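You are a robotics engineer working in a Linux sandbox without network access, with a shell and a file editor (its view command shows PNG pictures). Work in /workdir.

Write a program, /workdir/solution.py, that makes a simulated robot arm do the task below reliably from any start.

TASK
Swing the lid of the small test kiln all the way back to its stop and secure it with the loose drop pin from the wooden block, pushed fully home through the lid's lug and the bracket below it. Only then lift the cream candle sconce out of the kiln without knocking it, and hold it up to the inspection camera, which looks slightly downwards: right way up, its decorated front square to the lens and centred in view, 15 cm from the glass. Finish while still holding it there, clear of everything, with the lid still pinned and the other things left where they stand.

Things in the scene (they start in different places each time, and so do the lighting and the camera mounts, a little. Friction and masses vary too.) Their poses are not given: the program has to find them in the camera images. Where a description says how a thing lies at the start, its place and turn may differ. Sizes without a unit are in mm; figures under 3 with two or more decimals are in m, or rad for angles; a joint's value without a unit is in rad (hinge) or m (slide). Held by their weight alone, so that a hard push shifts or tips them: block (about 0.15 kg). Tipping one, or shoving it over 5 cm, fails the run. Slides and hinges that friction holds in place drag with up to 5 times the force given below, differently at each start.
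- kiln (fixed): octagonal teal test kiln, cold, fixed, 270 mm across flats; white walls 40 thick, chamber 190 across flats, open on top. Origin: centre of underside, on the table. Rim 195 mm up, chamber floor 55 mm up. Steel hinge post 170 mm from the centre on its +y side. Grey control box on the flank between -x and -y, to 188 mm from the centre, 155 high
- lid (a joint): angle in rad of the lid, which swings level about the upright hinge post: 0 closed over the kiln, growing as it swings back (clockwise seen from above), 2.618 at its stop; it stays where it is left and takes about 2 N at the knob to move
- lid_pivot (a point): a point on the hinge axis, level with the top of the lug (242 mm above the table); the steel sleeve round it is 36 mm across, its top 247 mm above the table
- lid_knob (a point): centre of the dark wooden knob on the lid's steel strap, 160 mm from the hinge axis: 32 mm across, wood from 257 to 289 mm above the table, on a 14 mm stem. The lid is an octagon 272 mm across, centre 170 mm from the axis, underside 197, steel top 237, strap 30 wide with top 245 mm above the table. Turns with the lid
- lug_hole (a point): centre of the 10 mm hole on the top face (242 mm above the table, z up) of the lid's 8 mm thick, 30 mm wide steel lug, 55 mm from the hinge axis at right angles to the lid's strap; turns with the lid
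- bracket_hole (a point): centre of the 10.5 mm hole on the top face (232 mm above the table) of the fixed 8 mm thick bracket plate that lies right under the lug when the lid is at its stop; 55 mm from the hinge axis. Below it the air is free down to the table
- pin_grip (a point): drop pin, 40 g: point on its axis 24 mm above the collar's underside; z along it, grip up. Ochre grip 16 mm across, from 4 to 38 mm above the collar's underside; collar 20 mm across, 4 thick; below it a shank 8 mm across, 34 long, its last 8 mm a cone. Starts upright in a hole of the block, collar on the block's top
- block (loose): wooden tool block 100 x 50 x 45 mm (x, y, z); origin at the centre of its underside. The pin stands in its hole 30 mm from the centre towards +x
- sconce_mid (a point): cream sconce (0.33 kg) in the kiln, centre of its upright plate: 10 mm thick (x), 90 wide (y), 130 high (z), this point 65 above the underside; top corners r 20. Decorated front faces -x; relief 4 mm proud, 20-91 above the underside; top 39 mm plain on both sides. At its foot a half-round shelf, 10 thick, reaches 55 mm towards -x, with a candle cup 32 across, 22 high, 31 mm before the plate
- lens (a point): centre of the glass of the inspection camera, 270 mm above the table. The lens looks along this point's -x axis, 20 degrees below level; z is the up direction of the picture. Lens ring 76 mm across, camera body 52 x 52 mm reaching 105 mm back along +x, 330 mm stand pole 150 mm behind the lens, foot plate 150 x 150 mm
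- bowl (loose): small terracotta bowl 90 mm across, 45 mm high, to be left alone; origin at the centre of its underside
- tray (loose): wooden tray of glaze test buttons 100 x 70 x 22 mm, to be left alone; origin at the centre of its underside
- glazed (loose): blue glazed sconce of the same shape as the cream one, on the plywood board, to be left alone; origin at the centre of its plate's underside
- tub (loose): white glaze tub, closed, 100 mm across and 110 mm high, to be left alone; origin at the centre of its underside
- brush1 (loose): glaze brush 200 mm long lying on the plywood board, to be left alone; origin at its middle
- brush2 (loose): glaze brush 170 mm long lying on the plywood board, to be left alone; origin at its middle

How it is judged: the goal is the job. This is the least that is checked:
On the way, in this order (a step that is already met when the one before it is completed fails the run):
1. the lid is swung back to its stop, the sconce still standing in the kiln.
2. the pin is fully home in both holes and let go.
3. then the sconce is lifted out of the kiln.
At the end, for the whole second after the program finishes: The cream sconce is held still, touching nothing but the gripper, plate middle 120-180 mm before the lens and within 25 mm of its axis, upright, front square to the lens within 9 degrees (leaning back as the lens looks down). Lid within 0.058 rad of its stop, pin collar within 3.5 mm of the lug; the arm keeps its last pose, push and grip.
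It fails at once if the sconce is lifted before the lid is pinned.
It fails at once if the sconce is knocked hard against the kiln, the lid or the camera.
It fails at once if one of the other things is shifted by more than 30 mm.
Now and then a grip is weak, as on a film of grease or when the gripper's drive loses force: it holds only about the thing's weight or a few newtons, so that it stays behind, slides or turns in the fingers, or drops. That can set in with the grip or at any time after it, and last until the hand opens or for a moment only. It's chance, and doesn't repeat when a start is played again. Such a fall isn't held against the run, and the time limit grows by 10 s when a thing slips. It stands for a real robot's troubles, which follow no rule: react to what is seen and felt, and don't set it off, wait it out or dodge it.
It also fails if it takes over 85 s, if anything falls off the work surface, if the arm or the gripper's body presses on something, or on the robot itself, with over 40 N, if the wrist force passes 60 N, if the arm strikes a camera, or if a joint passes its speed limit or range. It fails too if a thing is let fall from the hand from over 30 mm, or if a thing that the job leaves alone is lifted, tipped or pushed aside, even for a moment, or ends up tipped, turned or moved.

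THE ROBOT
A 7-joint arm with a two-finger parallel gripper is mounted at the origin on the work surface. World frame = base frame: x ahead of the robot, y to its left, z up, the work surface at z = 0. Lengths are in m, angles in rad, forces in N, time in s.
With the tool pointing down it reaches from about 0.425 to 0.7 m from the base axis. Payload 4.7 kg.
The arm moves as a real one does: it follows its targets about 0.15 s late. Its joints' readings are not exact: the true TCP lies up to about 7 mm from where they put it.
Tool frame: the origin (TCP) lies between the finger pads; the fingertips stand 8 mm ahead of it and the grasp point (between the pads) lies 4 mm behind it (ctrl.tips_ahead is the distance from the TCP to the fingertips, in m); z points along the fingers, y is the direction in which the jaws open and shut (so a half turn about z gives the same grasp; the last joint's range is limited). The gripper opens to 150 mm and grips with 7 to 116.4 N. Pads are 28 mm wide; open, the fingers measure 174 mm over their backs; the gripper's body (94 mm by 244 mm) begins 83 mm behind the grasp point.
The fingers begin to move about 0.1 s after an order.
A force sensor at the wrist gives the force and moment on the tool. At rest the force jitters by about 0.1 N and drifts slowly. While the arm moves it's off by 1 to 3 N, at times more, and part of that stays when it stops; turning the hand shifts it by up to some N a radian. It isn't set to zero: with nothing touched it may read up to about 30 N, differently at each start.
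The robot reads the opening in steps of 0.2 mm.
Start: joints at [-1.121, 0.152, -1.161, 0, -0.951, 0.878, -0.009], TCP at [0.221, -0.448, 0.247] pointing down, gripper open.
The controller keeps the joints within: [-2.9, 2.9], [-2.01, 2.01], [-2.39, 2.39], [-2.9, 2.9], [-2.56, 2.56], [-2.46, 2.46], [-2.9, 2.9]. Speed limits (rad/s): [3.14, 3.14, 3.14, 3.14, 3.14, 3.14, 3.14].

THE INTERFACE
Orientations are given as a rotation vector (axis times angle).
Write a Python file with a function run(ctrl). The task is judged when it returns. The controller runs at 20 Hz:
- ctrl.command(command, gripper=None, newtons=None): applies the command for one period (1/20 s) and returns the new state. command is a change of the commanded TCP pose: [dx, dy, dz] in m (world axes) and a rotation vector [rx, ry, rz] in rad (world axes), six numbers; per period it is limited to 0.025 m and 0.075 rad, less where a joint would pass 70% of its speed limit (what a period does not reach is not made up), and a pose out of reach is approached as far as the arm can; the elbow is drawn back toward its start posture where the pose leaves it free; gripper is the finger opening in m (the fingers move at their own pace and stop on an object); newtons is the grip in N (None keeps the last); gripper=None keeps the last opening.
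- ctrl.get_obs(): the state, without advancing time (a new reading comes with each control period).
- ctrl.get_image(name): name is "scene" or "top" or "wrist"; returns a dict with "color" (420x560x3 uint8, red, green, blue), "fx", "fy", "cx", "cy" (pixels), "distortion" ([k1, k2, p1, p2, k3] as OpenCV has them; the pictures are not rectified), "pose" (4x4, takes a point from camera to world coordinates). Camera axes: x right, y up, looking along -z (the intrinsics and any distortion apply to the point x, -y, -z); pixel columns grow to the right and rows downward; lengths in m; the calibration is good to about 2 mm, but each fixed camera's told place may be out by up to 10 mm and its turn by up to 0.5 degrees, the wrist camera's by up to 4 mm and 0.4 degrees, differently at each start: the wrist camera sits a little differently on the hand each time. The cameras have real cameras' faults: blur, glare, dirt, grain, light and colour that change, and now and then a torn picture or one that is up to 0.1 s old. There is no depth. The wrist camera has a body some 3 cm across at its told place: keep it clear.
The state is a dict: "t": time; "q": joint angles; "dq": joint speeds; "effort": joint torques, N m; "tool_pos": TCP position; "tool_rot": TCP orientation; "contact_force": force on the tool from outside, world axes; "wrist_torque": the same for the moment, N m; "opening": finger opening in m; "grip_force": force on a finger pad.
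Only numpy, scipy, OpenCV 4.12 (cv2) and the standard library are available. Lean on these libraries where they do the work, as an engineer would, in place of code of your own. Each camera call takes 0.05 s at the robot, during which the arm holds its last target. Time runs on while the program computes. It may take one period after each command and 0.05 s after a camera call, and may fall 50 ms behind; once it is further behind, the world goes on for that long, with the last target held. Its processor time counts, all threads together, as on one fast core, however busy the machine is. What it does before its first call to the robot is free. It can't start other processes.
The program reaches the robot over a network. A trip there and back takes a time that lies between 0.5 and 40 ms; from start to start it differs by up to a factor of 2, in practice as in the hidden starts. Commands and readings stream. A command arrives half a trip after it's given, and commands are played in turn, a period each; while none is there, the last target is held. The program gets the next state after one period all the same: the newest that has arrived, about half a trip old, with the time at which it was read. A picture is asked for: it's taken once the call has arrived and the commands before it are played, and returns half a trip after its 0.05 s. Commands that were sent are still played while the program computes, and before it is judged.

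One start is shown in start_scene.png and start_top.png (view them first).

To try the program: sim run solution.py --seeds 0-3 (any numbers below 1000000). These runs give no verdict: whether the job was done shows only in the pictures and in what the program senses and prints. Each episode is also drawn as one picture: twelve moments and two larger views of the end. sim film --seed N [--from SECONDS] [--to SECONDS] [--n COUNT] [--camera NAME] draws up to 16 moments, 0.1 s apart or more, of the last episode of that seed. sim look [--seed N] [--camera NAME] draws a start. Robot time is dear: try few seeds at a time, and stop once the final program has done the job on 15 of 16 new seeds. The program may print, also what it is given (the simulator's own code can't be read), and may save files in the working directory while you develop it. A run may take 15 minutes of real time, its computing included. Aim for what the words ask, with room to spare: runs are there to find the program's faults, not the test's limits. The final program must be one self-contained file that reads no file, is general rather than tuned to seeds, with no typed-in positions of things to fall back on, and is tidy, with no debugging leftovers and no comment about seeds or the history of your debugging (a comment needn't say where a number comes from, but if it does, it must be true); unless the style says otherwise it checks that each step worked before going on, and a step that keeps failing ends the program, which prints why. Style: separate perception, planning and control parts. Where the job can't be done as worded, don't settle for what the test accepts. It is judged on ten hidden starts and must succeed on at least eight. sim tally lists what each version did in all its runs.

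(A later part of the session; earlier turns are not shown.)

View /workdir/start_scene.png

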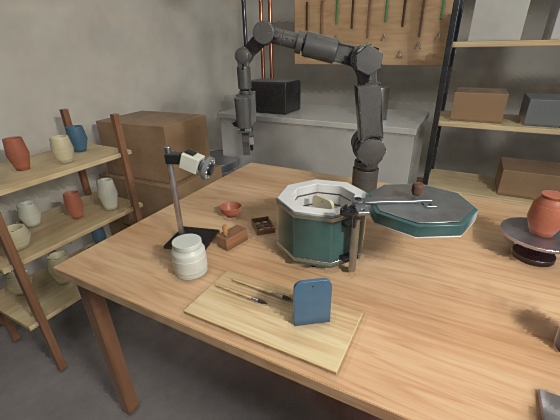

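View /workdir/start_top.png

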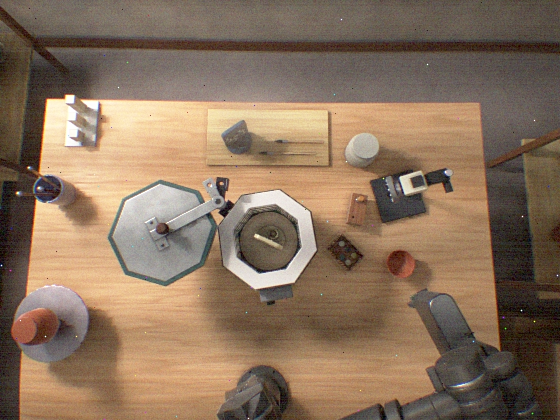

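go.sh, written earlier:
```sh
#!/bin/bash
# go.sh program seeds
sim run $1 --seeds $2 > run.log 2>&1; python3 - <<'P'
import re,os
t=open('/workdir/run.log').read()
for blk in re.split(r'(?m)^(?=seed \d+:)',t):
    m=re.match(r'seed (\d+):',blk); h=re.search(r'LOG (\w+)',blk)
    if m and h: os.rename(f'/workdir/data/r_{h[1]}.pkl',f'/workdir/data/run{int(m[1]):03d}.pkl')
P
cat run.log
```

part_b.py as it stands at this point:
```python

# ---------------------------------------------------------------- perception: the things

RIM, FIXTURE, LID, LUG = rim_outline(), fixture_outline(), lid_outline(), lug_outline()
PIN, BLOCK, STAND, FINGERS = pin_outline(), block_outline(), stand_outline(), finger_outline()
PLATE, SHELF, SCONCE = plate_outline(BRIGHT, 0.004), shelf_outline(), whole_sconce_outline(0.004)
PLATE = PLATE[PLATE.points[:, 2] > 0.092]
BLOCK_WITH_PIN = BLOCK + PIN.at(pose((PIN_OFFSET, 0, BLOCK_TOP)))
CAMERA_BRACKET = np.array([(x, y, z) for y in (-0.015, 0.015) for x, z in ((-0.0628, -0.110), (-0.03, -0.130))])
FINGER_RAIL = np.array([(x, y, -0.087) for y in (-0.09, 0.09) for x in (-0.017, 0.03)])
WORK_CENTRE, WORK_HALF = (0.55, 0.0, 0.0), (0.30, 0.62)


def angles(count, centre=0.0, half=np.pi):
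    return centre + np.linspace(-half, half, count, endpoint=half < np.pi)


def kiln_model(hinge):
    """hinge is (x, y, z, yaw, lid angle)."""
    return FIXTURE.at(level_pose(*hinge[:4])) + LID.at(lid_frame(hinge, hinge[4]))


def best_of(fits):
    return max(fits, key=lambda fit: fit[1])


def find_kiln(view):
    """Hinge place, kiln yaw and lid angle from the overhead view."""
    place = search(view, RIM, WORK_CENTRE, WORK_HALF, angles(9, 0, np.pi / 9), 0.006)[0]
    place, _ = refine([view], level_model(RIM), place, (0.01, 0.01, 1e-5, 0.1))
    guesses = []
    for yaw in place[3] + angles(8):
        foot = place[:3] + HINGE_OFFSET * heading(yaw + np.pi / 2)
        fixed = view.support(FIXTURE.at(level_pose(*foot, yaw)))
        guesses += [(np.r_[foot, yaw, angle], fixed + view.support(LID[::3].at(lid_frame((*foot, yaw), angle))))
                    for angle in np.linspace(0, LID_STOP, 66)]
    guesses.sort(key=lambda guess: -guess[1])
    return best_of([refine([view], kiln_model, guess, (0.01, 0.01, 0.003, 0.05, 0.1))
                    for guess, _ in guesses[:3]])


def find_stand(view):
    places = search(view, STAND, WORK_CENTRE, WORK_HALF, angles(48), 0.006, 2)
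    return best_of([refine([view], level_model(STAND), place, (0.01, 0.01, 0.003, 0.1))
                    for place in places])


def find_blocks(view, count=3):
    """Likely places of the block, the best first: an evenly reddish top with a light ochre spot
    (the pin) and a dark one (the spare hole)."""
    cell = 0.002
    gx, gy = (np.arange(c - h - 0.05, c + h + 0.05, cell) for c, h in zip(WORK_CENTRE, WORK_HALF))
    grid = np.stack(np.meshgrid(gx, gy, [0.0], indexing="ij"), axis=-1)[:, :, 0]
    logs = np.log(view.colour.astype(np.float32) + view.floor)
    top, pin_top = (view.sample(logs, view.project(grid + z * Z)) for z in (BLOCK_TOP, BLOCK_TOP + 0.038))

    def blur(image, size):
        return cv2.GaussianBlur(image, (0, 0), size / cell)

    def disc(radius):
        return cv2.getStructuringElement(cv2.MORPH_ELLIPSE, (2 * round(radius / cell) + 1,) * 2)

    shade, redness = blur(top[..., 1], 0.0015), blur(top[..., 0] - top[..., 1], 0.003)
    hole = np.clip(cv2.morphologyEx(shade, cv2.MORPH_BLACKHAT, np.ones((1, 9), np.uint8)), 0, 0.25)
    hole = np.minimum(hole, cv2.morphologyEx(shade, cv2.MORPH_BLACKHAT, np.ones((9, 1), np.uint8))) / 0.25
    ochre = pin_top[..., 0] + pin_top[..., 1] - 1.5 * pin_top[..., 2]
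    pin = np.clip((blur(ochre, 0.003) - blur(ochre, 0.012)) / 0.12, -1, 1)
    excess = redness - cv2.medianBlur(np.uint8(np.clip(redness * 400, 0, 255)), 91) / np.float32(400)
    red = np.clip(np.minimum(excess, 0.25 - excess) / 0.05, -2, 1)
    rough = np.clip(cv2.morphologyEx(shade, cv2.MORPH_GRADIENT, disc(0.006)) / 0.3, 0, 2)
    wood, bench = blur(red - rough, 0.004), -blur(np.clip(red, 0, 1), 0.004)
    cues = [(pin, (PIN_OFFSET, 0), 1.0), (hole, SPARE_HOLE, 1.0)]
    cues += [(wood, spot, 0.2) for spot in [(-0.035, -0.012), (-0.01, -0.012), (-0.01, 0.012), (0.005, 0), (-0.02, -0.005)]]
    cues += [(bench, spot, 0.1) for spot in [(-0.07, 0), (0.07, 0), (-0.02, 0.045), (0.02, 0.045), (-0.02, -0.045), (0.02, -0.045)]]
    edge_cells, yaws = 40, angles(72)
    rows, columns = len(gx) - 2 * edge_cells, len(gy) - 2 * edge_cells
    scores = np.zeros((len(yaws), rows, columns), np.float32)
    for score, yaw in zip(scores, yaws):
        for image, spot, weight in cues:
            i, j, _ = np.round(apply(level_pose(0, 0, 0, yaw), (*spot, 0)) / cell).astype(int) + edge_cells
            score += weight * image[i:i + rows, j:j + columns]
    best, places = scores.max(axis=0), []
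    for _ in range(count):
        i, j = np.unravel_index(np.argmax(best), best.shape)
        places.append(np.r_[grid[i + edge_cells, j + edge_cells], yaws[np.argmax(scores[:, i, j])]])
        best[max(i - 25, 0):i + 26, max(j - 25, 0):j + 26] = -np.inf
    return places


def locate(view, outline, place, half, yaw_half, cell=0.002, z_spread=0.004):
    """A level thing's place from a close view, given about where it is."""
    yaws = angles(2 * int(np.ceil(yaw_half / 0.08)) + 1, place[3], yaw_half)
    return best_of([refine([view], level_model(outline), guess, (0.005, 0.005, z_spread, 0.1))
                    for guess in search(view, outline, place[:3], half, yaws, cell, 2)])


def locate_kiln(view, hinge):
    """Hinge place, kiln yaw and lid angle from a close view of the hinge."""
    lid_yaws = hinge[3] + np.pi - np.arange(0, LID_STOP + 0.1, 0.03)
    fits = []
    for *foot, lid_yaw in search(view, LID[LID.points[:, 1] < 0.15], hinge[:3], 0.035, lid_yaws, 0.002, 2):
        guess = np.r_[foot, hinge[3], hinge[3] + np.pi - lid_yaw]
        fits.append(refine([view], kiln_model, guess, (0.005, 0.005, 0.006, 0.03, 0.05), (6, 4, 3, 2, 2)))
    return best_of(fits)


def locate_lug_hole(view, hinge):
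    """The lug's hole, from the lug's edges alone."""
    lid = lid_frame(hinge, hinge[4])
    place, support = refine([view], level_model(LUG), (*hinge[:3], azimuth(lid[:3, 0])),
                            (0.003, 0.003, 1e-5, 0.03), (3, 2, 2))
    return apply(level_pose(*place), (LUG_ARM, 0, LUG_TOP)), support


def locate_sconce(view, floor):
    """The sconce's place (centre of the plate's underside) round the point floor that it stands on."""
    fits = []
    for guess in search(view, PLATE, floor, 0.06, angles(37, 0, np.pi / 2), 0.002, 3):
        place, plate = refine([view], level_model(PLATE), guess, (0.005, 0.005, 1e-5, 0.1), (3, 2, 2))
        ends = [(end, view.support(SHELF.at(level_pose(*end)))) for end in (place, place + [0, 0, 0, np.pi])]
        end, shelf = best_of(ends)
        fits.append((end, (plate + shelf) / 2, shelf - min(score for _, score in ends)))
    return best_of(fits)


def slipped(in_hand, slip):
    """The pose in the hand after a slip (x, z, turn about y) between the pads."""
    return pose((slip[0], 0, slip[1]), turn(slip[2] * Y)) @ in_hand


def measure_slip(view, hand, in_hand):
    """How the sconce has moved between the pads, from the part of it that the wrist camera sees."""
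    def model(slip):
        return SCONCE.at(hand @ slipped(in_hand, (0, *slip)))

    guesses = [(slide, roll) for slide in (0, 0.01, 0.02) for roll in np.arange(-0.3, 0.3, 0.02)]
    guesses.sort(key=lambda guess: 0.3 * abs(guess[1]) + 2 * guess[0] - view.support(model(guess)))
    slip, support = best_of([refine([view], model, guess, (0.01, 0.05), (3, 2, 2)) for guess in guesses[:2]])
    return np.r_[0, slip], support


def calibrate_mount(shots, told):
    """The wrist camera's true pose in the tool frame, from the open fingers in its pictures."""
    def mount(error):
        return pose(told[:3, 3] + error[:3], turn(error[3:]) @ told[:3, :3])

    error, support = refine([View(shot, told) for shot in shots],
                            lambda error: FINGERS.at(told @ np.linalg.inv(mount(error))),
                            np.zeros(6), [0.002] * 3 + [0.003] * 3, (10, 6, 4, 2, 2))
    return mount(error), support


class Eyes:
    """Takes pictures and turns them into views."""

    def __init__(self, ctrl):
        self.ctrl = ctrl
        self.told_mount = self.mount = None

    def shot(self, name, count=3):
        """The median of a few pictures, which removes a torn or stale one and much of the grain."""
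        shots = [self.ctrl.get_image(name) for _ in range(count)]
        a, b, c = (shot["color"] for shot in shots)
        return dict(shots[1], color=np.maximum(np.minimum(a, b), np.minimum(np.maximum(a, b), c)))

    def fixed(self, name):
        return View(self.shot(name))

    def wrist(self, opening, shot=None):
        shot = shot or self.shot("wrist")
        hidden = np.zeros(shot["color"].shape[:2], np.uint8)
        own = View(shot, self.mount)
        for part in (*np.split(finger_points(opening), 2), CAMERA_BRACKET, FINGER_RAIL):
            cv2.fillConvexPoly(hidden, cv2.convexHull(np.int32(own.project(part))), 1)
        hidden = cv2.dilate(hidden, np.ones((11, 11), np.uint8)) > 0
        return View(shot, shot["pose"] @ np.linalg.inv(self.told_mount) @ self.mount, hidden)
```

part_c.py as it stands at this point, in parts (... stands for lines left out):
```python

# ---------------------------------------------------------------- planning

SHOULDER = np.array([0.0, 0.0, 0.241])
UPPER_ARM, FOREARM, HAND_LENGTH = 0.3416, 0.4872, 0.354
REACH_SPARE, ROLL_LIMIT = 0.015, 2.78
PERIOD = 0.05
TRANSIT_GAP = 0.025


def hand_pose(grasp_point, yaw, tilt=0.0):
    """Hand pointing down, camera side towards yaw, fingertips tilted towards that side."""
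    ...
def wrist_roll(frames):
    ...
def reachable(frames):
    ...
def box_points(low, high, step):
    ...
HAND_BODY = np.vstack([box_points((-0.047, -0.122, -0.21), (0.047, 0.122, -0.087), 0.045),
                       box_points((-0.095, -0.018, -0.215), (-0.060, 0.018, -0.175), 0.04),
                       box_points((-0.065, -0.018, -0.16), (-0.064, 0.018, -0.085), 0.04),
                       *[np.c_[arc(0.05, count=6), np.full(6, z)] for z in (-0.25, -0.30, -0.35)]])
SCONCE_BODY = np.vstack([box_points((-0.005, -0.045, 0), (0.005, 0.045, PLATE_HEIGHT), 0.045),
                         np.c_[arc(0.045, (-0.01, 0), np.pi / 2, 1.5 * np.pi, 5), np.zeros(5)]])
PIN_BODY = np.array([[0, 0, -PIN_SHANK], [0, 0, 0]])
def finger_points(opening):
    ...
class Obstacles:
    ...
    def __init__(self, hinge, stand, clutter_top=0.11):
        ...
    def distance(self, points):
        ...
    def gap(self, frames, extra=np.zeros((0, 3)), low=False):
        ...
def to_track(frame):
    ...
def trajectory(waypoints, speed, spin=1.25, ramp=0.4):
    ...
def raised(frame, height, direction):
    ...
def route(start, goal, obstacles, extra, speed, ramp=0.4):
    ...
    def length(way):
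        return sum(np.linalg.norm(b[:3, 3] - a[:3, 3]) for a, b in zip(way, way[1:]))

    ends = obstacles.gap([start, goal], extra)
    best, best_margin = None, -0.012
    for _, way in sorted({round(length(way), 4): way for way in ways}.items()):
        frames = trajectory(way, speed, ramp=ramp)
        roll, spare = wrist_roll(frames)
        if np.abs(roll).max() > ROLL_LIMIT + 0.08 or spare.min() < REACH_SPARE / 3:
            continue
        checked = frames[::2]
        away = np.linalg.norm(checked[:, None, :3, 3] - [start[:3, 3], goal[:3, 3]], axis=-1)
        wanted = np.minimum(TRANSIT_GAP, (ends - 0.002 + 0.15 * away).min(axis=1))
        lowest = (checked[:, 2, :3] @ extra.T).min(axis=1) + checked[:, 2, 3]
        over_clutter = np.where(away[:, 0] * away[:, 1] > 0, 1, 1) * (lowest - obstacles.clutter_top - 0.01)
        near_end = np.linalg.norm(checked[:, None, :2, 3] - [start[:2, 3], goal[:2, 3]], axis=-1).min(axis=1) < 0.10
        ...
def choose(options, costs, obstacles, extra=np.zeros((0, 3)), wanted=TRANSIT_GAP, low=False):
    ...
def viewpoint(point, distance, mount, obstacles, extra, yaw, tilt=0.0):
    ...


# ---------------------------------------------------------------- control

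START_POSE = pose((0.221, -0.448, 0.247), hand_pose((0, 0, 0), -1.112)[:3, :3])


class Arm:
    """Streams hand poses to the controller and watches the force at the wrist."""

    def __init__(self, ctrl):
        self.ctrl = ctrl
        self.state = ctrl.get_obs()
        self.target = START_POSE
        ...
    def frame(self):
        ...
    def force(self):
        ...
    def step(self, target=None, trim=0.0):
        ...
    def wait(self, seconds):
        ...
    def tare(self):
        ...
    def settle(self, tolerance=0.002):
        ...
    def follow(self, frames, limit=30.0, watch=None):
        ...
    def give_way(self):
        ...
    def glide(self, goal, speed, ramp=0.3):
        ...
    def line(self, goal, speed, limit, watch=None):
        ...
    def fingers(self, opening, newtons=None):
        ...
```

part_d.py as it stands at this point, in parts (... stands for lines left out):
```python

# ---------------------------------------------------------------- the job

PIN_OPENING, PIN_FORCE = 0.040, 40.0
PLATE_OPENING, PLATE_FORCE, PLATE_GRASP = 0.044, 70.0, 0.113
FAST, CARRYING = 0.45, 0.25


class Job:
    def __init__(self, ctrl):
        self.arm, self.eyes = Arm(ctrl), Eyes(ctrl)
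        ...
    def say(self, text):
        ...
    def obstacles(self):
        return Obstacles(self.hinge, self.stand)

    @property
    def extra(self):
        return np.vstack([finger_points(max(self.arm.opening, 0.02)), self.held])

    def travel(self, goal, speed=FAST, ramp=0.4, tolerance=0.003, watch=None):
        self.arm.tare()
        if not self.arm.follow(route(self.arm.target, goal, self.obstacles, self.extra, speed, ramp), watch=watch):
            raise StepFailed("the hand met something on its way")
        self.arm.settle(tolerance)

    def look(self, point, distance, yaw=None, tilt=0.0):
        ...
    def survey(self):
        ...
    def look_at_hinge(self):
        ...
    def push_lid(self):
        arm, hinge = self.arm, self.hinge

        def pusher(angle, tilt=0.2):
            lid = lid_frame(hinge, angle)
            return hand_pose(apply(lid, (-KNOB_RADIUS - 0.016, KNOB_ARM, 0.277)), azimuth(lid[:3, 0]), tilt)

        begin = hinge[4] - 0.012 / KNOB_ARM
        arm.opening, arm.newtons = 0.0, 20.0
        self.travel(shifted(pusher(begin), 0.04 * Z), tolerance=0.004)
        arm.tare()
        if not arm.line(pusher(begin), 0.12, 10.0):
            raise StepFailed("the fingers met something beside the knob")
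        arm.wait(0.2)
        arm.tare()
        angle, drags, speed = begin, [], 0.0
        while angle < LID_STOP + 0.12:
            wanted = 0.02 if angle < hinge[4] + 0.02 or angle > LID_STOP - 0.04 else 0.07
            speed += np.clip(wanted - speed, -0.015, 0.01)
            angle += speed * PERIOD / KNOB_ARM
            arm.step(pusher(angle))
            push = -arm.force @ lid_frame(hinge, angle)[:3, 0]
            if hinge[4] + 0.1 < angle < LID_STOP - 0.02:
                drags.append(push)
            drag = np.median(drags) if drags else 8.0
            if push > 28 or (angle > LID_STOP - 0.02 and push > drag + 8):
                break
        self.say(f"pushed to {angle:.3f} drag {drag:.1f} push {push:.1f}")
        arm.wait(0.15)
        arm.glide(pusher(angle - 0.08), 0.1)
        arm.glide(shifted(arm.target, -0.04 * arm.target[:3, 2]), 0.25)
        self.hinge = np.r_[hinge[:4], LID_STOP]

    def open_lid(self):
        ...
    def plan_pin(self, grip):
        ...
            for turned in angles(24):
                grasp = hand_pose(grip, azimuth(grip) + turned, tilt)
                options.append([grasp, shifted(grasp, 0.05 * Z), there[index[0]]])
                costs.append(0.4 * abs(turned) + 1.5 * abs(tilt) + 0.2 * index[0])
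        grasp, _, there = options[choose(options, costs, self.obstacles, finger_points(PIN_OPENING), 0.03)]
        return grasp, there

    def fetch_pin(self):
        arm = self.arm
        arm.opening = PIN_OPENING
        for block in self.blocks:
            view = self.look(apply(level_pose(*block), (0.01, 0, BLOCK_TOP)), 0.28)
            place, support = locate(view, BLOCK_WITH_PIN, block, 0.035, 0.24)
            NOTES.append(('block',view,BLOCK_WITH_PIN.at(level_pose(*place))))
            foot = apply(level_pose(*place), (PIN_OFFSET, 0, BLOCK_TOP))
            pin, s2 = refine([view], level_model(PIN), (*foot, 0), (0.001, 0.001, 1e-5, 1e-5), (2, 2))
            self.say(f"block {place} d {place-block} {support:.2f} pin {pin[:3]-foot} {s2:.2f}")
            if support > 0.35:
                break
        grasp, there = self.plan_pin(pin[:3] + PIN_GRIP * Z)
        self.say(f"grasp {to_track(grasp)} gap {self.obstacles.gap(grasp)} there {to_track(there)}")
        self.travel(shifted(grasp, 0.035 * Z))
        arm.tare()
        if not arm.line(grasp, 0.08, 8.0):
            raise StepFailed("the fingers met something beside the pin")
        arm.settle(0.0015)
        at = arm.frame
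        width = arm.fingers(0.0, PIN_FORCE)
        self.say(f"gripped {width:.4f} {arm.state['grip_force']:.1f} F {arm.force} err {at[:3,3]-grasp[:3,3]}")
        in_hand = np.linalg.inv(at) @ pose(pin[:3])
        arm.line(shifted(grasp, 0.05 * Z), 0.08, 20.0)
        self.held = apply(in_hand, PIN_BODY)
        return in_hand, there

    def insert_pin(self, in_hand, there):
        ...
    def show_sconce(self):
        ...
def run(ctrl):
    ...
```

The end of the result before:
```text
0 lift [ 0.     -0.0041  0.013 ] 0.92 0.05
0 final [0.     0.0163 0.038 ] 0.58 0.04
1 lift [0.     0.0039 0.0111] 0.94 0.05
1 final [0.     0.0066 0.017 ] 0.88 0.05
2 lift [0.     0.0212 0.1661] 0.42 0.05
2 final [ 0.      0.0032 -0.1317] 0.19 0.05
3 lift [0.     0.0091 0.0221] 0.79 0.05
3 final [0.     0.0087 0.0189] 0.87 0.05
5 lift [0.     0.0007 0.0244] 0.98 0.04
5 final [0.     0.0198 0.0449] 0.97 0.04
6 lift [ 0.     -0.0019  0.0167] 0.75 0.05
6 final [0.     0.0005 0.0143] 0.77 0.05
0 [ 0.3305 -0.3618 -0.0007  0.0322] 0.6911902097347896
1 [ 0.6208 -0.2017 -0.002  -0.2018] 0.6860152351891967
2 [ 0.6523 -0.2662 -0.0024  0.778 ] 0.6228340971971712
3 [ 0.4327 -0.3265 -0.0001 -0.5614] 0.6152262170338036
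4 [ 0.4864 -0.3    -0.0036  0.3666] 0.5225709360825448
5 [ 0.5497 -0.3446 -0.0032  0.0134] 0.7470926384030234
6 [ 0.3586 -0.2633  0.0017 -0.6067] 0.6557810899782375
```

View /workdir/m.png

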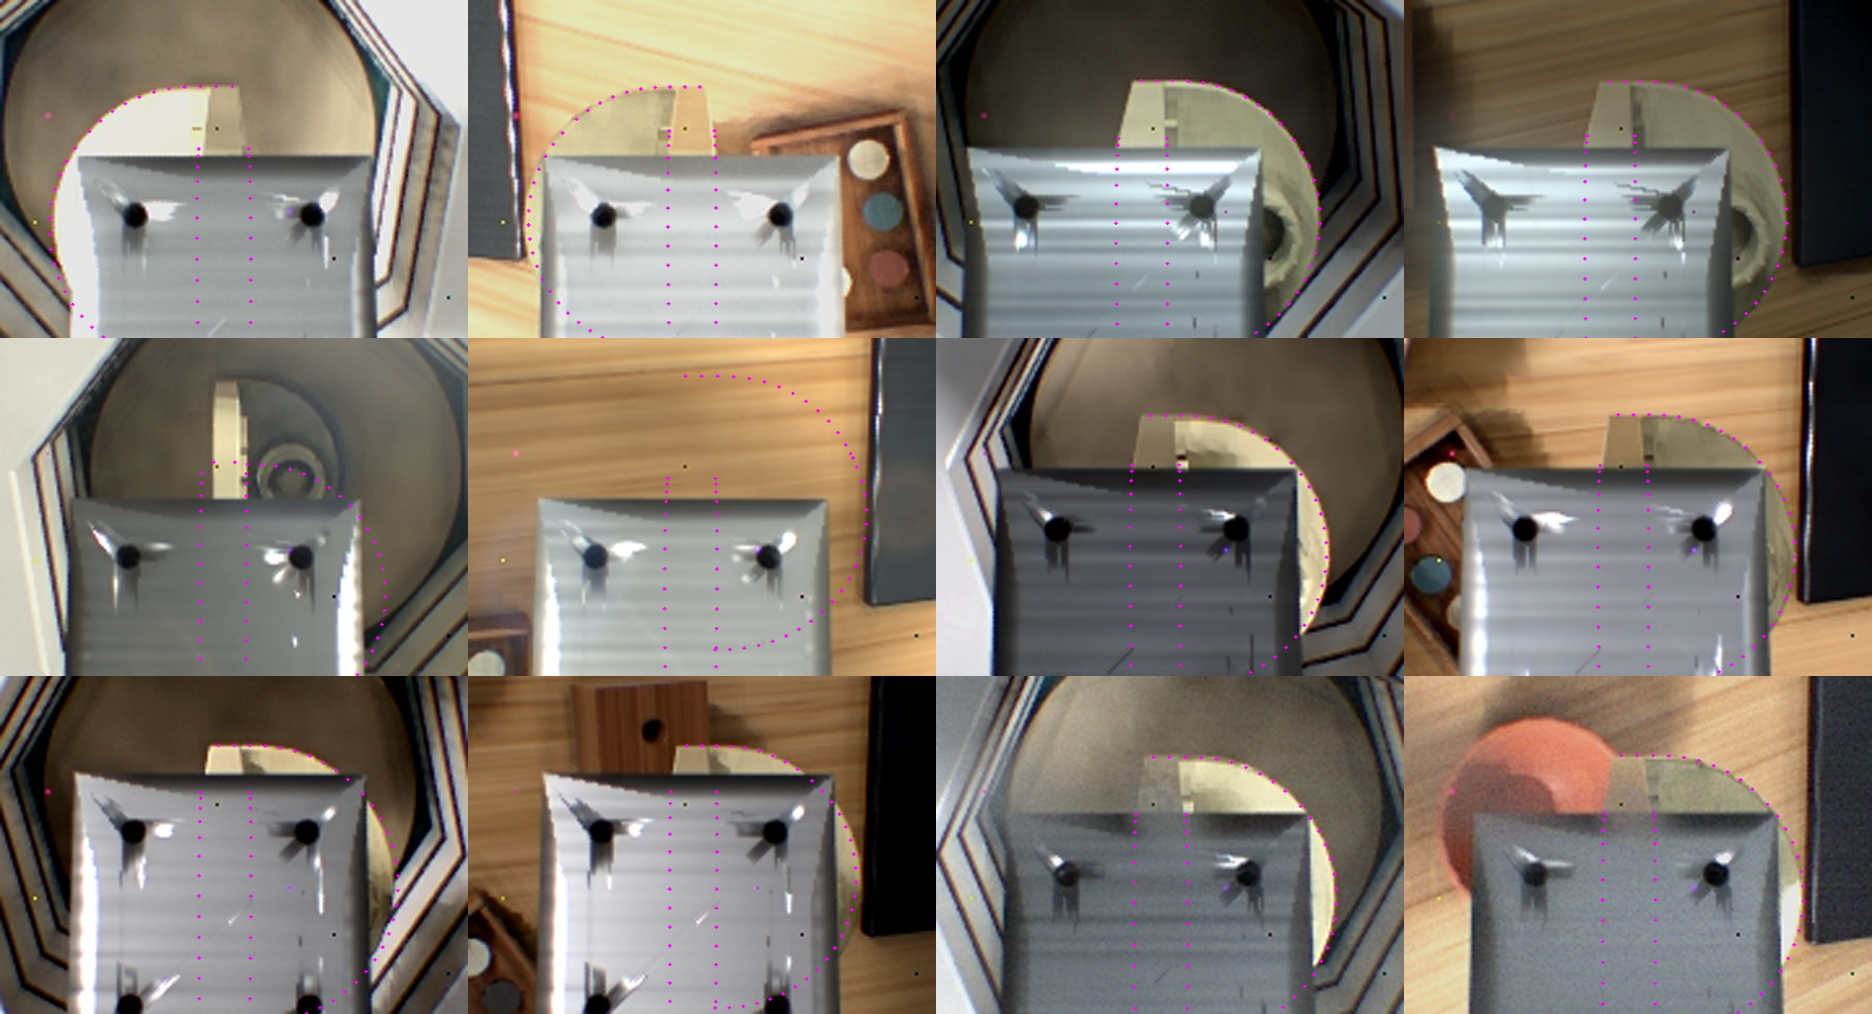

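```bash
cd /workdir; python3 - <<'E'
s=open('part_b.py').read()
a=s.index('def measure_slip');b=s.index('def calibrate_mount')
s=s[:a]+'''def measure_slip(views, hand, in_hand):
    """How the sconce has slid and turned between the pads.

    The wrist view alone shows only the turn; the slide takes a view from the side as well."""
    def model(slip):
        return SCONCE.at(hand @ slipped(in_hand, slip))

    def merit(slip):
        outline = model(slip)
        return np.mean([view.support(outline) for view in views]) - 0.3 * abs(slip[1]) - 2 * slip[0]

    slides, spread = ((0, 0.008, 0.016), 0.01) if len(views) > 1 else ((0,), 1e-5)
    guesses = sorted(((slide, roll) for slide in slides for roll in np.arange(-0.3, 0.3, 0.02)), key=merit)
    return best_of([refine(views, model, guess, (spread, 0.05), (3, 2, 2)) for guess in guesses[-2:]])


def align_with_stand(view, stand):
    """Shift a fixed camera's told place until it sees the stand where the wrist camera found it."""
    def model(shift):
        return STAND.at(shifted(level_pose(*stand), shift))

    steps = np.arange(-0.024, 0.025, 0.006)
    guess = max((view.frame[:3, :2] @ (a, b) for a in steps for b in steps), key=lambda s: view.support(model(s)))
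    shift, support = refine([view], model, guess, (0.004, 0.004, 0.004), (3, 2, 2))
    view.frame = shifted(view.frame, -shift)
    return support


def pin_height(view, hinge):
    """How far the collar of a pin in the lug's hole stands above the lug, from a slanting view."""
    hinge, _ = refine([view], kiln_model, hinge, (0.003, 0.003, 0.001, 0.01, 0.02), (4, 3, 2))
    hole = apply(lid_frame(hinge, hinge[4]), (LUG_ARM, 0, LUG_TOP))

    def model(offset):
        return PIN.at(pose(hole + offset))

    offset, support = best_of([refine([view], model, (0, 0, height), (0.0004, 0.0004, 0.006), (3, 2, 2))
                               for height in (0, 0.008, 0.016, 0.024)])
    return offset[2], support, hinge[4]


'''+s[b:]
s=s.replace('''after a slip (x, z, turn about y) between the pads."""
    return pose((slip[0], 0, slip[1]), turn(slip[2] * Y)) @ in_hand''','''after a slip (slide along z, turn about y) between the pads."""
    return pose(slip[0] * Z, turn(slip[1] * Y)) @ in_hand''')
open('part_b.py','w').write(s)

s=open('part_c.py').read()
s=s.replace("REACH_SPARE, ROLL_LIMIT = 0.015, 2.78","REACH_SPARE, ROLL_LIMIT = 0.022, 2.82").replace("ROLL_LIMIT + 0.08","ROLL_LIMIT + 0.04")
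s=s[:s.index('class Arm:')]+'''class GripLost(Exception):
    """The thing in the hand is gone."""


class Arm:
    """Streams hand poses to the controller and watches the force at the wrist and the grip."""

    def __init__(self, ctrl):
        self.ctrl = ctrl
        self.state = ctrl.get_obs()
        self.target = START_POSE
        self.pull = np.zeros(3)
        self.forces = [np.array(self.state["contact_force"])]
        self.zero = self.forces[0]
        self.opening, self.newtons = self.state["opening"], None
        self.holding = False

    @property
    def frame(self):
        return pose(self.state["tool_pos"], turn(self.state["tool_rot"]))

    @property
    def force(self):
        return self.forces[-1] - self.zero

    @property
    def grip_is_weak(self):
        return self.holding and self.state["grip_force"] < 0.6 * self.newtons

    def step(self, target=None, stiff=0.0, trim=0.0):
        """One period towards target.

        Along the axes marked in stiff the command is pulled beyond the target by the position
        error, against the joints' friction. trim adds to the command without moving the target."""
        target = self.target if target is None else target
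        error = np.clip(self.target[:3, 3] - self.state["tool_pos"], -0.005, 0.005)
        pull = 0.5 * (self.pull + 0.9 * error * stiff)
        change = np.r_[target[:3, 3] - self.target[:3, 3] + pull - self.pull, turn_between(self.target, target)]
        self.state = self.ctrl.command(change + trim, gripper=self.opening, newtons=self.newtons)
        self.target, self.pull = target, pull
        self.forces = self.forces[-2:] + [np.array(self.state["contact_force"])]
        if self.holding and self.state["opening"] < 0.004:
            self.holding = False
            raise GripLost

    def wait(self, seconds):
        for _ in range(round(seconds / PERIOD)):
            self.step()

    def tare(self):
        self.zero = np.mean(self.forces, axis=0)

    def settle(self, tolerance):
        """Wait for rest at the target, making up for motion that the controller left out."""
        resting = 0
        for count in range(1, 61):
            before = self.frame
            self.step(stiff=1.0 if count > 3 and tolerance < 0.004 else 0.0)
            frame = self.frame
            error = np.r_[self.target[:3, 3] - frame[:3, 3], turn_between(frame, self.target)]
            distance, angle = np.linalg.norm(error[:3]), np.linalg.norm(error[3:])
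            moved = np.linalg.norm(frame[:3, 3] - before[:3, 3]) + 0.2 * np.linalg.norm(turn_between(before, frame))
            resting = resting + 1 if moved < 0.0006 else 0
            if resting >= 2 and distance < tolerance and angle < 0.015:
                return
            if count % 20 == 0 and count < 60 and resting >= 4:
                parts = int(max(distance / 0.005, angle / 0.02)) + 1
                for _ in range(parts):
                    self.step(trim=error / parts)
        if distance > tolerance + 0.005 or angle > 0.05:
            raise StepFailed("the arm does not reach its pose")

    def follow(self, frames, limit, stiff=0.0, until=lambda: False):
        """Run a trajectory, unless the force passes limit or until() comes true; True if it got through."""
        for frame in frames:
            self.step(frame, stiff)
            if np.linalg.norm(self.force) > limit or until():
                self.give_way()
                return False
        return True

    def give_way(self):
        """Take back the lead that the target has on the arm."""
        self.glide(self.frame, 0.4, ramp=0.0)
        self.wait(0.1)

    def glide(self, goal, speed, ramp=0.3):
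        for frame in trajectory([self.target, goal], speed, ramp=ramp):
            self.step(frame)

    def plumb(self, goal, speed, limit):
        """Move straight up or down to goal, feeling for contact until the arm has caught up."""
        frames = trajectory([self.target, goal], speed, ramp=0.3)
        return self.follow([*frames, goal, goal, goal], limit, stiff=X + Y)

    def feel_down(self, lowest, speed, limit):
        """Go down to the height lowest, yielding to side forces; True if something stops the hand first."""
        while self.target[2, 3] > lowest:
            side = self.force * (X + Y)
            give = unit(side) * np.clip(np.linalg.norm(side) - 1.5, 0, 5) * 0.0001
            pace = speed * np.clip(1.3 - np.linalg.norm(self.force) / limit, 0.3, 1)
            self.step(shifted(self.target, give - pace * PERIOD * Z), stiff=X + Y)
            if self.force[2] > limit or np.linalg.norm(self.force) > 2 * limit:
                self.give_way()
                return True
        return False

    def fingers(self, opening, newtons=None):
        """Move the fingers and wait until they stop; returns the opening they reach."""
        self.opening, self.newtons, self.holding = opening, newtons or self.newtons, False
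        self.wait(0.2)
        for _ in range(30):
            before = self.state["opening"]
            self.wait(0.1)
            if abs(self.state["opening"] - before) < 0.0005:
                break
        return self.state["opening"]

    def grip(self, width, newtons):
        """Close on a thing of this width; True if it is there and the pads press as told."""
        self.holding = abs(self.fingers(0.0, newtons) - width) < 0.003
        return self.holding and not self.grip_is_weak
'''
s=s.replace('''        lowest = (checked[:, 2, :3] @ extra.T).min(axis=1) + checked[:, 2, 3]
        over_clutter = np.where(away[:, 0] * away[:, 1] > 0, 1, 1) * (lowest - obstacles.clutter_top - 0.01)
''','''        over_clutter = (checked[:, 2, :3] @ extra.T).min(axis=1) + checked[:, 2, 3] - obstacles.clutter_top - 0.01
''')
open('part_c.py','w').write(s)

s=open('part_d.py').read()
s=s.replace("0.044, 70.0, 0.113","0.044, 80.0, 0.116")
s=s.replace(", watch=None):","):").replace(", speed, ramp), watch=watch)",", speed, ramp), 30.0)")
s=s.replace("arm.line(pusher(begin), 0.12, 10.0)","arm.plumb(pusher(begin), 0.12, 10.0)").replace("        arm.wait(0.2)\n        arm.tare()\n        angle","        arm.wait(0.1)\n        arm.tare()\n        angle").replace("        arm.wait(0.15)\n","").replace("drag + 8","drag + 7")
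s=s[:s.index("    def fetch_pin")]+'''    def find_pin(self):
        for block in self.blocks:
            view = self.look(apply(level_pose(*block), (0.01, 0, BLOCK_TOP)), 0.28)
            place, support = locate(view, BLOCK_WITH_PIN, block, 0.035, 0.24)
            NOTES.append(('block',view,BLOCK_WITH_PIN.at(level_pose(*place))))
            foot = apply(level_pose(*place), (PIN_OFFSET, 0, BLOCK_TOP))
            offset, s2 = refine([view], lambda offset: PIN.at(pose(foot + offset)), (0, 0, 0), (0.001, 0.001, 1e-5), (2, 2))
            self.say(f"block {place} d {place-block} {support:.2f} pin {offset} {s2:.2f}")
            if support > 0.35 and s2 > 0.35:
                self.blocks = [place]
                return pose(foot + offset)
        raise StepFailed("pin not found")

    def take(self, grasp, opening, width, newtons):
        arm = self.arm
        arm.opening = opening
        self.travel(shifted(grasp, 0.045 * Z), tolerance=0.0035)
        arm.tare()
        if not arm.plumb(grasp, 0.1, 8.0):
            raise StepFailed("the fingers met something on their way down")
        arm.settle(0.0015)
        for _ in range(2):
            hand = arm.frame
            good = arm.grip(width, newtons)
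            self.say(f"gripped {arm.state['opening']:.4f} {arm.state['grip_force']:.1f} F {arm.force} err {hand[:3,3]-grasp[:3,3]}")
            if good:
                return hand
            arm.fingers(opening)
        raise StepFailed("no grip")

    def seat_pin(self, in_hand, there):
        arm = self.arm
        home = shifted(there, self.hole - apply(there, in_hand[:3, 3]))
        self.travel(shifted(home, (PIN_SHANK + 0.025) * Z))
        arm.tare()
        arm.plumb(shifted(home, (PIN_SHANK + 0.005) * Z), 0.04, 5.0)
        for offset in [(0, 0), *arc(0.004, count=6), *arc(0.008, count=12)]:
            if np.any(offset):
                up = arm.frame[2, 3] + 0.006 - home[2, 3]
                arm.glide(shifted(arm.target, 0.006 * Z), 0.05, 0.1)
                arm.glide(shifted(home, (*offset, up)), 0.05, 0.1)
            arm.settle(0.001)
            arm.tare()
            self.say(f"hover err {arm.frame[:3,3]-arm.target[:3,3]} opening {arm.state['opening']:.4f}")
            arm.feel_down(home[2, 3] - 0.015, 0.024, 7.0)
            short = arm.frame[2, 3] - home[2, 3]
            self.say(f"stopped {arm.frame[:3,3]-home[:3,3]} F {arm.force}")
            if short < PIN_SHANK - 0.013:
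                return short
        raise StepFailed("missed")

    def pin_lid(self):
        arm = self.arm
        arm.opening = PIN_OPENING
        for _ in range(3):
            pin = self.find_pin()
            grasp, there = self.plan_pin(apply(pin, PIN_GRIP * Z))
            in_hand = np.linalg.inv(self.take(grasp, PIN_OPENING, 0.016, PIN_FORCE)) @ pin
            self.held = apply(in_hand, PIN_BODY)
            try:
                arm.plumb(shifted(grasp, 0.05 * Z), 0.08, 20.0)
                short = self.seat_pin(in_hand, there)
                break
            except GripLost:
                self.say("LOST the pin")
                self.held = np.zeros((0, 3))
                arm.opening = PIN_OPENING
        arm.fingers(PIN_OPENING)
        self.held = np.zeros((0, 3))
        arm.glide(shifted(arm.target, 0.045 * Z), 0.2)
        view = self.look(self.hole + 0.02 * Z, 0.27, tilt=0.45)
        NOTES.append(('home',view,PIN.at(pose(self.hole))))
        self.say(f"pin height {np.array(pin_height(view,self.hinge))}")

    def show_sconce(self):
        arm = self.arm
        floor = apply(kiln_frame(self.hinge), KILN_FLOOR * Z)
        shown = lens_frame(self.stand) @ pose((-SHOW_DISTANCE, 0, 0), turn(np.pi * Z)) @ pose(-PLATE_HEIGHT / 2 * Z)
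        for _ in range(3):
            arm.opening = PLATE_OPENING
            self.held = np.zeros((0, 3))
            view = self.look(floor + PLATE_HEIGHT * Z, 0.29)
            place, support, lead = locate_sconce(view, floor)
            NOTES.append(('sconce',view,(PLATE+SHELF).at(level_pose(*place))))
            sconce = level_pose(*place)
            options, costs = [], []
            for side in (1, -1):
                grasp = hand_pose(apply(sconce, PLATE_GRASP * Z), place[3] + side * np.pi / 2)
                options.append([grasp, shifted(grasp, 0.165 * Z), shown @ np.linalg.inv(sconce) @ grasp])
                costs.append(np.abs(wrist_roll(np.array(options[-1]))[0]).max())
            self.say(f"sconce {place} {support:.2f} {lead:.2f} off {place[:3]-floor} rolls {wrist_roll(np.array(options))[0].ravel()}")
            if support<.5: raise StepFailed('no sconce')
            grasp, lifted, final = options[choose(options, costs, self.obstacles)]
            self.take(grasp, PLATE_OPENING, 0.010, PLATE_FORCE)
            in_hand = np.linalg.inv(grasp) @ sconce
            self.held = apply(in_hand, SCONCE_BODY)
            try:
                arm.tare()
                arm.plumb(shifted(grasp, 0.015 * Z), 0.05, 15.0)
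                arm.wait(0.15)
                self.say(f"weight {np.mean(arm.forces,0)-arm.zero}")
                centred = (floor - apply(sconce, -0.01 * X)) * (X + Y)
                arm.follow(trajectory([arm.target, shifted(grasp, centred + 0.07 * Z), shifted(lifted, centred)], 0.15), 15.0)
                arm.wait(0.15)
                view = self.eyes.wrist(0.01)
                slip, q = measure_slip([view], arm.frame, in_hand)
                self.say(f"lifted {arm.state['opening']:.4f} {arm.state['grip_force']:.1f} F {arm.force} slip {slip} {q:.2f}")
                NOTES.append(('lift',view,SCONCE.at(arm.frame@slipped(in_hand,slip))))
                self.travel(final, CARRYING, 0.7)
                view, side = self.eyes.wrist(0.01), self.eyes.fixed('scene')
                q0 = align_with_stand(side, self.stand)
                slip, q = measure_slip([view, side], arm.frame, in_hand)
                o=SCONCE.at(arm.frame@slipped(in_hand,slip))
                NOTES.append(('final',view,o))
                NOTES.append(('side',side,o+STAND.at(level_pose(*self.stand))))
                self.say(f"shown {arm.state['opening']:.4f} {arm.state['grip_force']:.1f} slip {slip} {q:.2f} {q0:.2f} {side.support(o):.2f}")
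                return
            except GripLost:
                self.say("LOST the sconce")


def run(ctrl):
    job = Job(ctrl)
    try:
        job.survey()
        job.open_lid()
        job.pin_lid()
        job.show_sconce()
    except StepFailed as failure:
        job.say(f"stopped: {failure}")
'''
open('part_d.py','w').write(s)
E
cat part_[abcd].py harness.py > dev_run.py; ./go.sh dev_run.py 4,7-13 | grep -v drawn
```

```text
seed 4: ran (45.18 s, 1.53 s of it while the program computed)
  peaks (forces smoothed over 0.04 s; joint_speed as a share of its limit): {'wrist_N': 14.91, 'joint_speed': 0.58}
  printed:
      2.6 s  survey 0.81 0.75 fingers 0.79 told [-0.0779 -0.0006 -0.1956] stand [ 0.5182 -0.3396 -0.0012 -1.6191] d [ 0.0095 -0.0006 -0.0018 -0.0053] 0.62
      4.9 s  hinge [ 0.6047  0.2591 -0.0022 -0.6399  2.2242] d [ 0.0003  0.0013  0.0031  0.0082 -0.0009] 0.66 hole [0.6578 0.2739 0.2398] 0.62 d [ 0.0002 -0.0002 -0.    ]
      9.5 s  pushed to 2.674 drag 4.0 push 11.1
     11.8 s  hinge [ 0.604   0.2591 -0.0031 -0.6343  2.6221] d [-0.0007 -0.     -0.0009  0.0056  0.0041] 0.63 hole [0.6591 0.2524 0.2389] 0.67 d [ 0.0005 -0.0003 -0.    ]
     14.2 s  block [ 0.4863 -0.2999 -0.0042  0.3672] d [ 0.0063  0.0041 -0.0042  0.1927] 0.52 pin [-0.0003  0.0001 -0.    ] 0.64
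     17.7 s  gripped 0.0153 40.0 F [ 1.1828  0.2007 -0.0075] err [ 0.0004 -0.0008 -0.0002]
     23.5 s  hover err [ 0.0004 -0.0003 -0.0007] opening 0.0153
     25.7 s  stopped [ 0.0005  0.0006 -0.0026] F [-3.6691 -1.3587  7.6727]
     27.8 s  pin height [0.0013 0.5403 2.6195]
     29.4 s  sconce [0.4985 0.152  0.0519 1.2319] 0.86 0.64 off [-0.0047  0.0299  0.    ] rolls [-2.5067 -2.5067  3.0676  0.6349  0.6349 -0.074 ]
     38.0 s  gripped 0.0096 79.9 F [-0.1507  0.3036 -0.0721] err [ 0.0025 -0.0055  0.0007]
     38.9 s  weight [-0.2094 -0.3155 -3.4353]
     40.5 s  lifted 0.0096 80.0 F [ 0.1817 -0.6864 -2.9733] slip [0.     0.0103] 0.57
     43.3 s  shown 0.0096 80.0 slip [0.0043 0.0016] 0.53 0.53 0.60
    LOG 340a81 t=43.8
seed 7: ran (30.49 s, 1.16 s of it while the program computed)
  peaks (forces smoothed over 0.04 s; joint_speed as a share of its limit): {'wrist_N': 19.05, 'joint_speed': 0.67}
  printed:
      2.6 s  survey 0.84 0.74 fingers 0.83 told [-0.0778 -0.0006 -0.1951] stand [ 0.5183 -0.3802 -0.0024 -1.7227] d [ 0.0009  0.0053 -0.0013 -0.023 ] 0.59
      4.8 s  hinge [ 0.6049  0.2175 -0.0004 -0.5976  2.1861] d [-0.0015  0.0031  0.0011 -0.006  -0.0015] 0.69 hole [0.6568 0.2366 0.2416] 0.66 d [ 0.0004 -0.0002 -0.    ]
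      9.4 s  pushed to 2.686 drag 2.6 push 11.4
     11.6 s  hinge [ 0.605   0.2173 -0.0017 -0.5962  2.6185] d [ 0.0001 -0.0002 -0.0012  0.0014  0.0005] 0.66 hole [0.66   0.2131 0.2403] 0.71 d [ 0.0002 -0.0001 -0.    ]
     13.8 s  block [ 0.5983 -0.2823 -0.0012  0.6134] d [-0.0017  0.0017 -0.0012 -0.0848] 0.48 pin [-0.0001  0.0001 -0.    ] 0.64
     17.0 s  gripped 0.0151 40.0 F [ 0.3399 -0.4687  0.2283] err [ 0.0006 -0.0005 -0.0002]
     22.3 s  hover err [ 0.0002  0.     -0.0003] opening 0.0151
     24.3 s  stopped [ 0.0008 -0.0003 -0.0001] F [-2.2484 -0.5359  9.2766]
     27.5 s  pin height [0.0023 0.4734 2.6255]
     28.9 s  sconce [0.5252 0.0745 0.0533 4.4   ] 0.47 0.25 off [ 0.0157 -0.0021  0.    ] rolls [ 0.4533  0.4533  3.0953 -2.6883 -2.6883 -0.0463]
     28.9 s  stopped: no sconce
    LOG c39e23 t=29.1
seed 8: ran (44.61 s, 1.29 s of it while the program computed)
  peaks (forces smoothed over 0.04 s; joint_speed as a share of its limit): {'wrist_N': 22.29, 'joint_speed': 0.69}
  printed:
      2.5 s  survey 0.82 0.82 fingers 0.84 told [-0.0778 -0.0006 -0.1952] stand [ 0.473  -0.4753 -0.0026 -1.768 ] d [ 0.0021  0.0095 -0.0026 -0.0105] 0.61
      5.1 s  hinge [ 0.5241  0.2598 -0.0017 -0.4382  1.8074] d [-0.0055  0.0052 -0.0024  0.0049 -0.0038] 0.62 hole [0.5586 0.3017 0.2403] 0.49 d [ 0.0001 -0.001   0.    ]
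     11.0 s  pushed to 2.698 drag 8.1 push 15.3
     13.2 s  hinge [ 0.5241  0.2598 -0.0019 -0.4374  2.6208] d [-0.0001  0.     -0.0002  0.0008  0.0028] 0.65 hole [0.5788 0.2644 0.2401] 0.63 d [-0.0001 -0.      0.    ]
     15.6 s  block [ 0.4753 -0.3324 -0.0008 -0.4809] d [-0.0027  0.0076 -0.0008 -0.2191] 0.56 pin [-0.0002  0.0004 -0.    ] 0.69
     18.8 s  gripped 0.0151 40.0 F [ 0.2179 -0.2275 -0.3315] err [ 0.0004 -0.0004  0.    ]
     24.9 s  hover err [ 0.0004 -0.0004 -0.0003] opening 0.0151
     26.9 s  stopped [0.0004 0.0003 0.    ] F [-1.5313 -0.607  10.9374]
     30.3 s  pin height [0.0005 0.5754 2.6257]
     31.7 s  sconce [ 0.479   0.0774  0.0531 -0.6672] 0.89 0.63 off [ 0.027  -0.0284  0.    ] rolls [-0.7434 -0.7434  2.9686  2.3981  2.3981 -0.1729]
     36.3 s  gripped 0.0096 80.0 F [ 0.1338 -0.4997  1.4974] err [ 0.0001 -0.0002  0.001 ]
     37.3 s  weight [-0.3099 -0.3387 -4.91  ]
     38.9 s  lifted 0.0096 80.0 F [-0.4397 -0.2371 -5.0523] slip [0.     0.0221] 0.85
     42.7 s  shown 0.0098 65.0 slip [-0.0014  0.0223] 0.56 0.60 0.53
    LOG c8aa96 t=43.2
seed 9: ran (44.94 s, 1.3 s of it while the program computed)
  peaks (forces smoothed over 0.04 s; joint_speed as a share of its limit): {'wrist_N': 25.16, 'joint_speed': 0.69}
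  printed:
      2.8 s  survey 0.65 0.71 fingers 0.78 told [-0.0778 -0.0006 -0.1952] stand [ 0.5545 -0.4544 -0.0013 -1.8669] d [-0.0073 -0.0006 -0.0011 -0.0003] 0.64
      5.1 s  hinge [ 0.6058  0.1072 -0.0018 -0.4447  1.7558] d [-0.0128 -0.0004 -0.0027  0.0005 -0.0164] 0.75 hole [0.6383 0.1517 0.2402] 0.65 d [0.     0.0001 0.    ]
     11.3 s  pushed to 2.687 drag 5.9 push 13.7
     13.4 s  hinge [ 0.6053  0.1066 -0.003  -0.4407  2.6193] d [-0.0005 -0.0006 -0.0012  0.004   0.0013] 0.62 hole [0.661  0.1106 0.239 ] 0.62 d [ 0.0009 -0.0005  0.    ]
     15.7 s  block [ 0.2928 -0.3241 -0.0017 -0.2496] d [-0.0112 -0.0061 -0.0017 -0.075 ] 0.49 pin [ 0.0001  0.0002 -0.    ] 0.77
     18.7 s  gripped 0.0151 40.0 F [0.1149 0.6025 0.2448] err [-0.0002 -0.     -0.001 ]
     24.9 s  hover err [ 0.0003  0.0003 -0.    ] opening 0.0151
     26.9 s  stopped [ 0.0001  0.0002 -0.0001] F [-2.717   1.4615 11.427 ]
     30.4 s  pin height [-0.0004  0.4485  2.6208]
     31.9 s  sconce [ 0.5073 -0.0667  0.052   3.9832] 0.90 0.74 off [-0.0255 -0.0195  0.    ] rolls [ 0.5984  0.5984  3.1046 -2.5432 -2.5432 -0.037 ]
     36.7 s  gripped 0.0096 79.9 F [-0.4867  0.4715 -0.2355] err [0.0009 0.0001 0.0003]
     37.7 s  weight [ 0.2675 -0.2475 -2.3939]
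     39.3 s  lifted 0.0096 79.9 F [ 0.1994 -0.2157 -2.2652] slip [-0.     -0.0027] 0.95
     43.1 s  shown 0.0096 79.9 slip [-0.0065 -0.0046] 0.41 0.56 0.49
    LOG aca587 t=43.6
seed 10: ran (25.4 s, 1.08 s of it while the program computed)
  peaks (forces smoothed over 0.04 s; joint_speed as a share of its limit): {'wrist_N': 17.24, 'joint_speed': 0.52}
  printed:
      2.9 s  survey 0.82 0.78 fingers 0.78 told [-0.0778 -0.0006 -0.1953] stand [ 0.5439 -0.4685 -0.0018 -1.5332] d [ 0.0029  0.0015 -0.0011  0.0063] 0.65
      5.5 s  hinge [ 0.545   0.2075 -0.0019 -0.621   1.9724] d [-0.0034  0.0001 -0.0014  0.0005 -0.0153] 0.66 hole [0.5924 0.236  0.2401] 0.57 d [ 0.0005 -0.0001  0.    ]
     10.5 s  pushed to 2.679 drag 4.1 push 12.8
     12.7 s  hinge [ 0.5445  0.2076 -0.0022 -0.6178  2.6182] d [-0.0005  0.0001 -0.0003  0.0032  0.0002] 0.66 hole [0.5995 0.2022 0.2398] 0.63 d [ 0.0002 -0.0002 -0.    ]
     14.7 s  block [ 0.5978 -0.1186  0.0025 -0.5725] d [0.0018 0.0034 0.0025 0.1257] 0.46 pin [-0.      0.0003  0.    ] 0.63
     18.5 s  gripped 0.0151 40.0 F [ 0.0543  0.0948 -0.5579] err [ 0.0005 -0.0005  0.0003]
     24.1 s  stopped: the arm does not reach its pose
    LOG 396057 t=24.1
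seed 11: ran (31.42 s, 1.19 s of it while the program computed)
  peaks (forces smoothed over 0.04 s; joint_speed as a share of its limit): {'wrist_N': 21.64, 'joint_speed': 0.66}
  printed:
      2.6 s  survey 0.38 0.73 fingers 0.83 told [-0.0778 -0.0006 -0.195 ] stand [ 0.4486 -0.5402 -0.0014 -1.4788] d [ 0.0106  0.0053 -0.0019  0.001 ] 0.58
      5.3 s  hinge [ 0.5817  0.2418 -0.0012 -0.652   2.2678] d [ 0.0093  0.0015 -0.0028 -0.004   2.2428] 0.64 hole [0.6358 0.2537 0.2408] 0.62 d [ 0.0004 -0.0001 -0.    ]
     10.1 s  pushed to 2.699 drag 6.8 push 14.1
     12.3 s  hinge [ 0.5818  0.2415 -0.0013 -0.6535  2.6123] d [ 0.0001 -0.0003 -0.     -0.0015 -0.0057] 0.62 hole [0.6366 0.2344 0.2407] 0.66 d [ 0.0002 -0.0003 -0.    ]
     14.7 s  block [ 0.5576 -0.3254 -0.0013 -0.0222] d [ 0.0076  0.0046 -0.0013  0.0651] 0.68 pin [-0.0003  0.0004 -0.    ] 0.61
     17.7 s  gripped 0.0151 40.0 F [ 0.1576 -0.297  -0.8398] err [ 0.0002  0.0004 -0.0011]
     23.0 s  hover err [ 0.0002  0.0002 -0.0003] opening 0.0151
     25.0 s  stopped [ 0.0004 -0.     -0.0003] F [-3.5995 -0.1972  9.0884]
     28.2 s  pin height [0.     0.5312 2.6251]
     29.8 s  sconce [0.4685 0.1211 0.0537 3.6201] 0.45 0.24 off [-0.0099  0.0146 -0.    ] rolls [ 1.3453  1.3453  2.5158 -1.7962 -1.7962 -0.6258]
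     29.8 s  stopped: no sconce
    LOG 0774c4 t=30.0
seed 12: ran (43.89 s, 1.25 s of it while the program computed)
  peaks (forces smoothed over 0.04 s; joint_speed as a share of its limit): {'wrist_N': 23.66, 'joint_speed': 0.67}
  printed:
      2.7 s  survey 0.83 0.71 fingers 0.83 told [-0.0779 -0.0006 -0.1957] stand [ 0.5366 -0.4155 -0.0028 -1.8091] d [ 0.0023 -0.0049 -0.0033  0.0097] 0.59
      5.1 s  hinge [ 0.6044  0.2154 -0.002  -0.6139  2.2351] d [-0.006  -0.0032 -0.0021  0.0044 -0.0018] 0.70 hole [0.6571 0.2312 0.24  ] 0.64 d [-0.  0.  0.]
      9.7 s  pushed to 2.698 drag 6.8 push 15.0
     11.9 s  hinge [ 0.6041  0.2152 -0.0023 -0.6115  2.6144] d [-0.0003 -0.0002 -0.0003  0.0023 -0.0036] 0.63 hole [0.6587 0.2106 0.2397] 0.60 d [-0.0002 -0.      0.    ]
     14.1 s  block [ 0.4578 -0.1589 -0.0008 -0.0461] d [-0.0042 -0.0069 -0.0008  0.0412] 0.47 pin [-0.0003  0.0002  0.    ] 0.73
     18.2 s  gripped 0.0151 40.0 F [-0.5155 -0.2563  0.2185] err [ 0.0004 -0.0004 -0.0006]
     23.6 s  hover err [0.0004 0.0002 0.0002] opening 0.0151
     25.6 s  stopped [0.0006 0.0002 0.0001] F [-1.7747  0.7366  9.8501]
     28.8 s  pin height [0.     0.5806 2.617 ]
     30.2 s  sconce [0.493  0.0576 0.0527 2.8042] 0.55 0.15 off [-0.0135 -0.0185  0.    ] rolls [ 2.0244  2.0244  3.1168 -1.1172 -1.1172 -0.0248]
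     33.7 s  gripped 0.0096 80.0 F [-0.2063 -0.1196 -0.8045] err [ 0.0002 -0.0003 -0.0001]
     34.7 s  weight [-0.0875  0.1374 -3.6354]
     36.3 s  lifted 0.0096 80.0 F [ 0.2904  0.7128 -3.3706] slip [-0.     -0.0169] 0.99
     42.0 s  shown 0.0096 80.0 slip [-0.0006 -0.0244] 0.50 0.62 0.70
    LOG 5c0cdb t=42.6
seed 13: ran (28.41 s, 1.03 s of it while the program computed)
  peaks (forces smoothed over 0.04 s; joint_speed as a share of its limit): {'wrist_N': 22.76, 'joint_speed': 0.56}
  printed:
      2.7 s  survey 0.86 0.72 fingers 0.83 told [-0.0778 -0.0006 -0.1951] stand [ 0.5565 -0.4562 -0.0008 -1.8171] d [-0.0061 -0.0008 -0.0009 -0.0049] 0.62
      5.3 s  hinge [ 0.5182  0.2515 -0.0011 -0.5855  2.2489] d [-0.012  -0.005  -0.0048  0.0026 -0.0001] 0.70 hole [0.5705 0.268  0.2409] 0.60 d [-0.0002 -0.0001  0.    ]
     10.0 s  pushed to 2.702 drag 7.2 push 15.1
     12.2 s  hinge [ 0.5181  0.2514 -0.0016 -0.5845  2.6187] d [-0.0001 -0.0001 -0.0005  0.001   0.0007] 0.64 hole [0.5729 0.2481 0.2404] 0.59 d [-0.0001  0.      0.    ]
     14.7 s  block [ 0.3889 -0.3714 -0.001  -0.2443] d [-0.0111 -0.0054 -0.001  -0.157 ] 0.63 pin [ 0.0001  0.0005 -0.    ] 0.69
     17.3 s  gripped 0.0151 40.0 F [0.2238 0.0111 0.0244] err [ 0.0005 -0.0004 -0.0004]
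     27.1 s  stopped: the arm does not reach its pose
    LOG d35051 t=27.1
8 run
```

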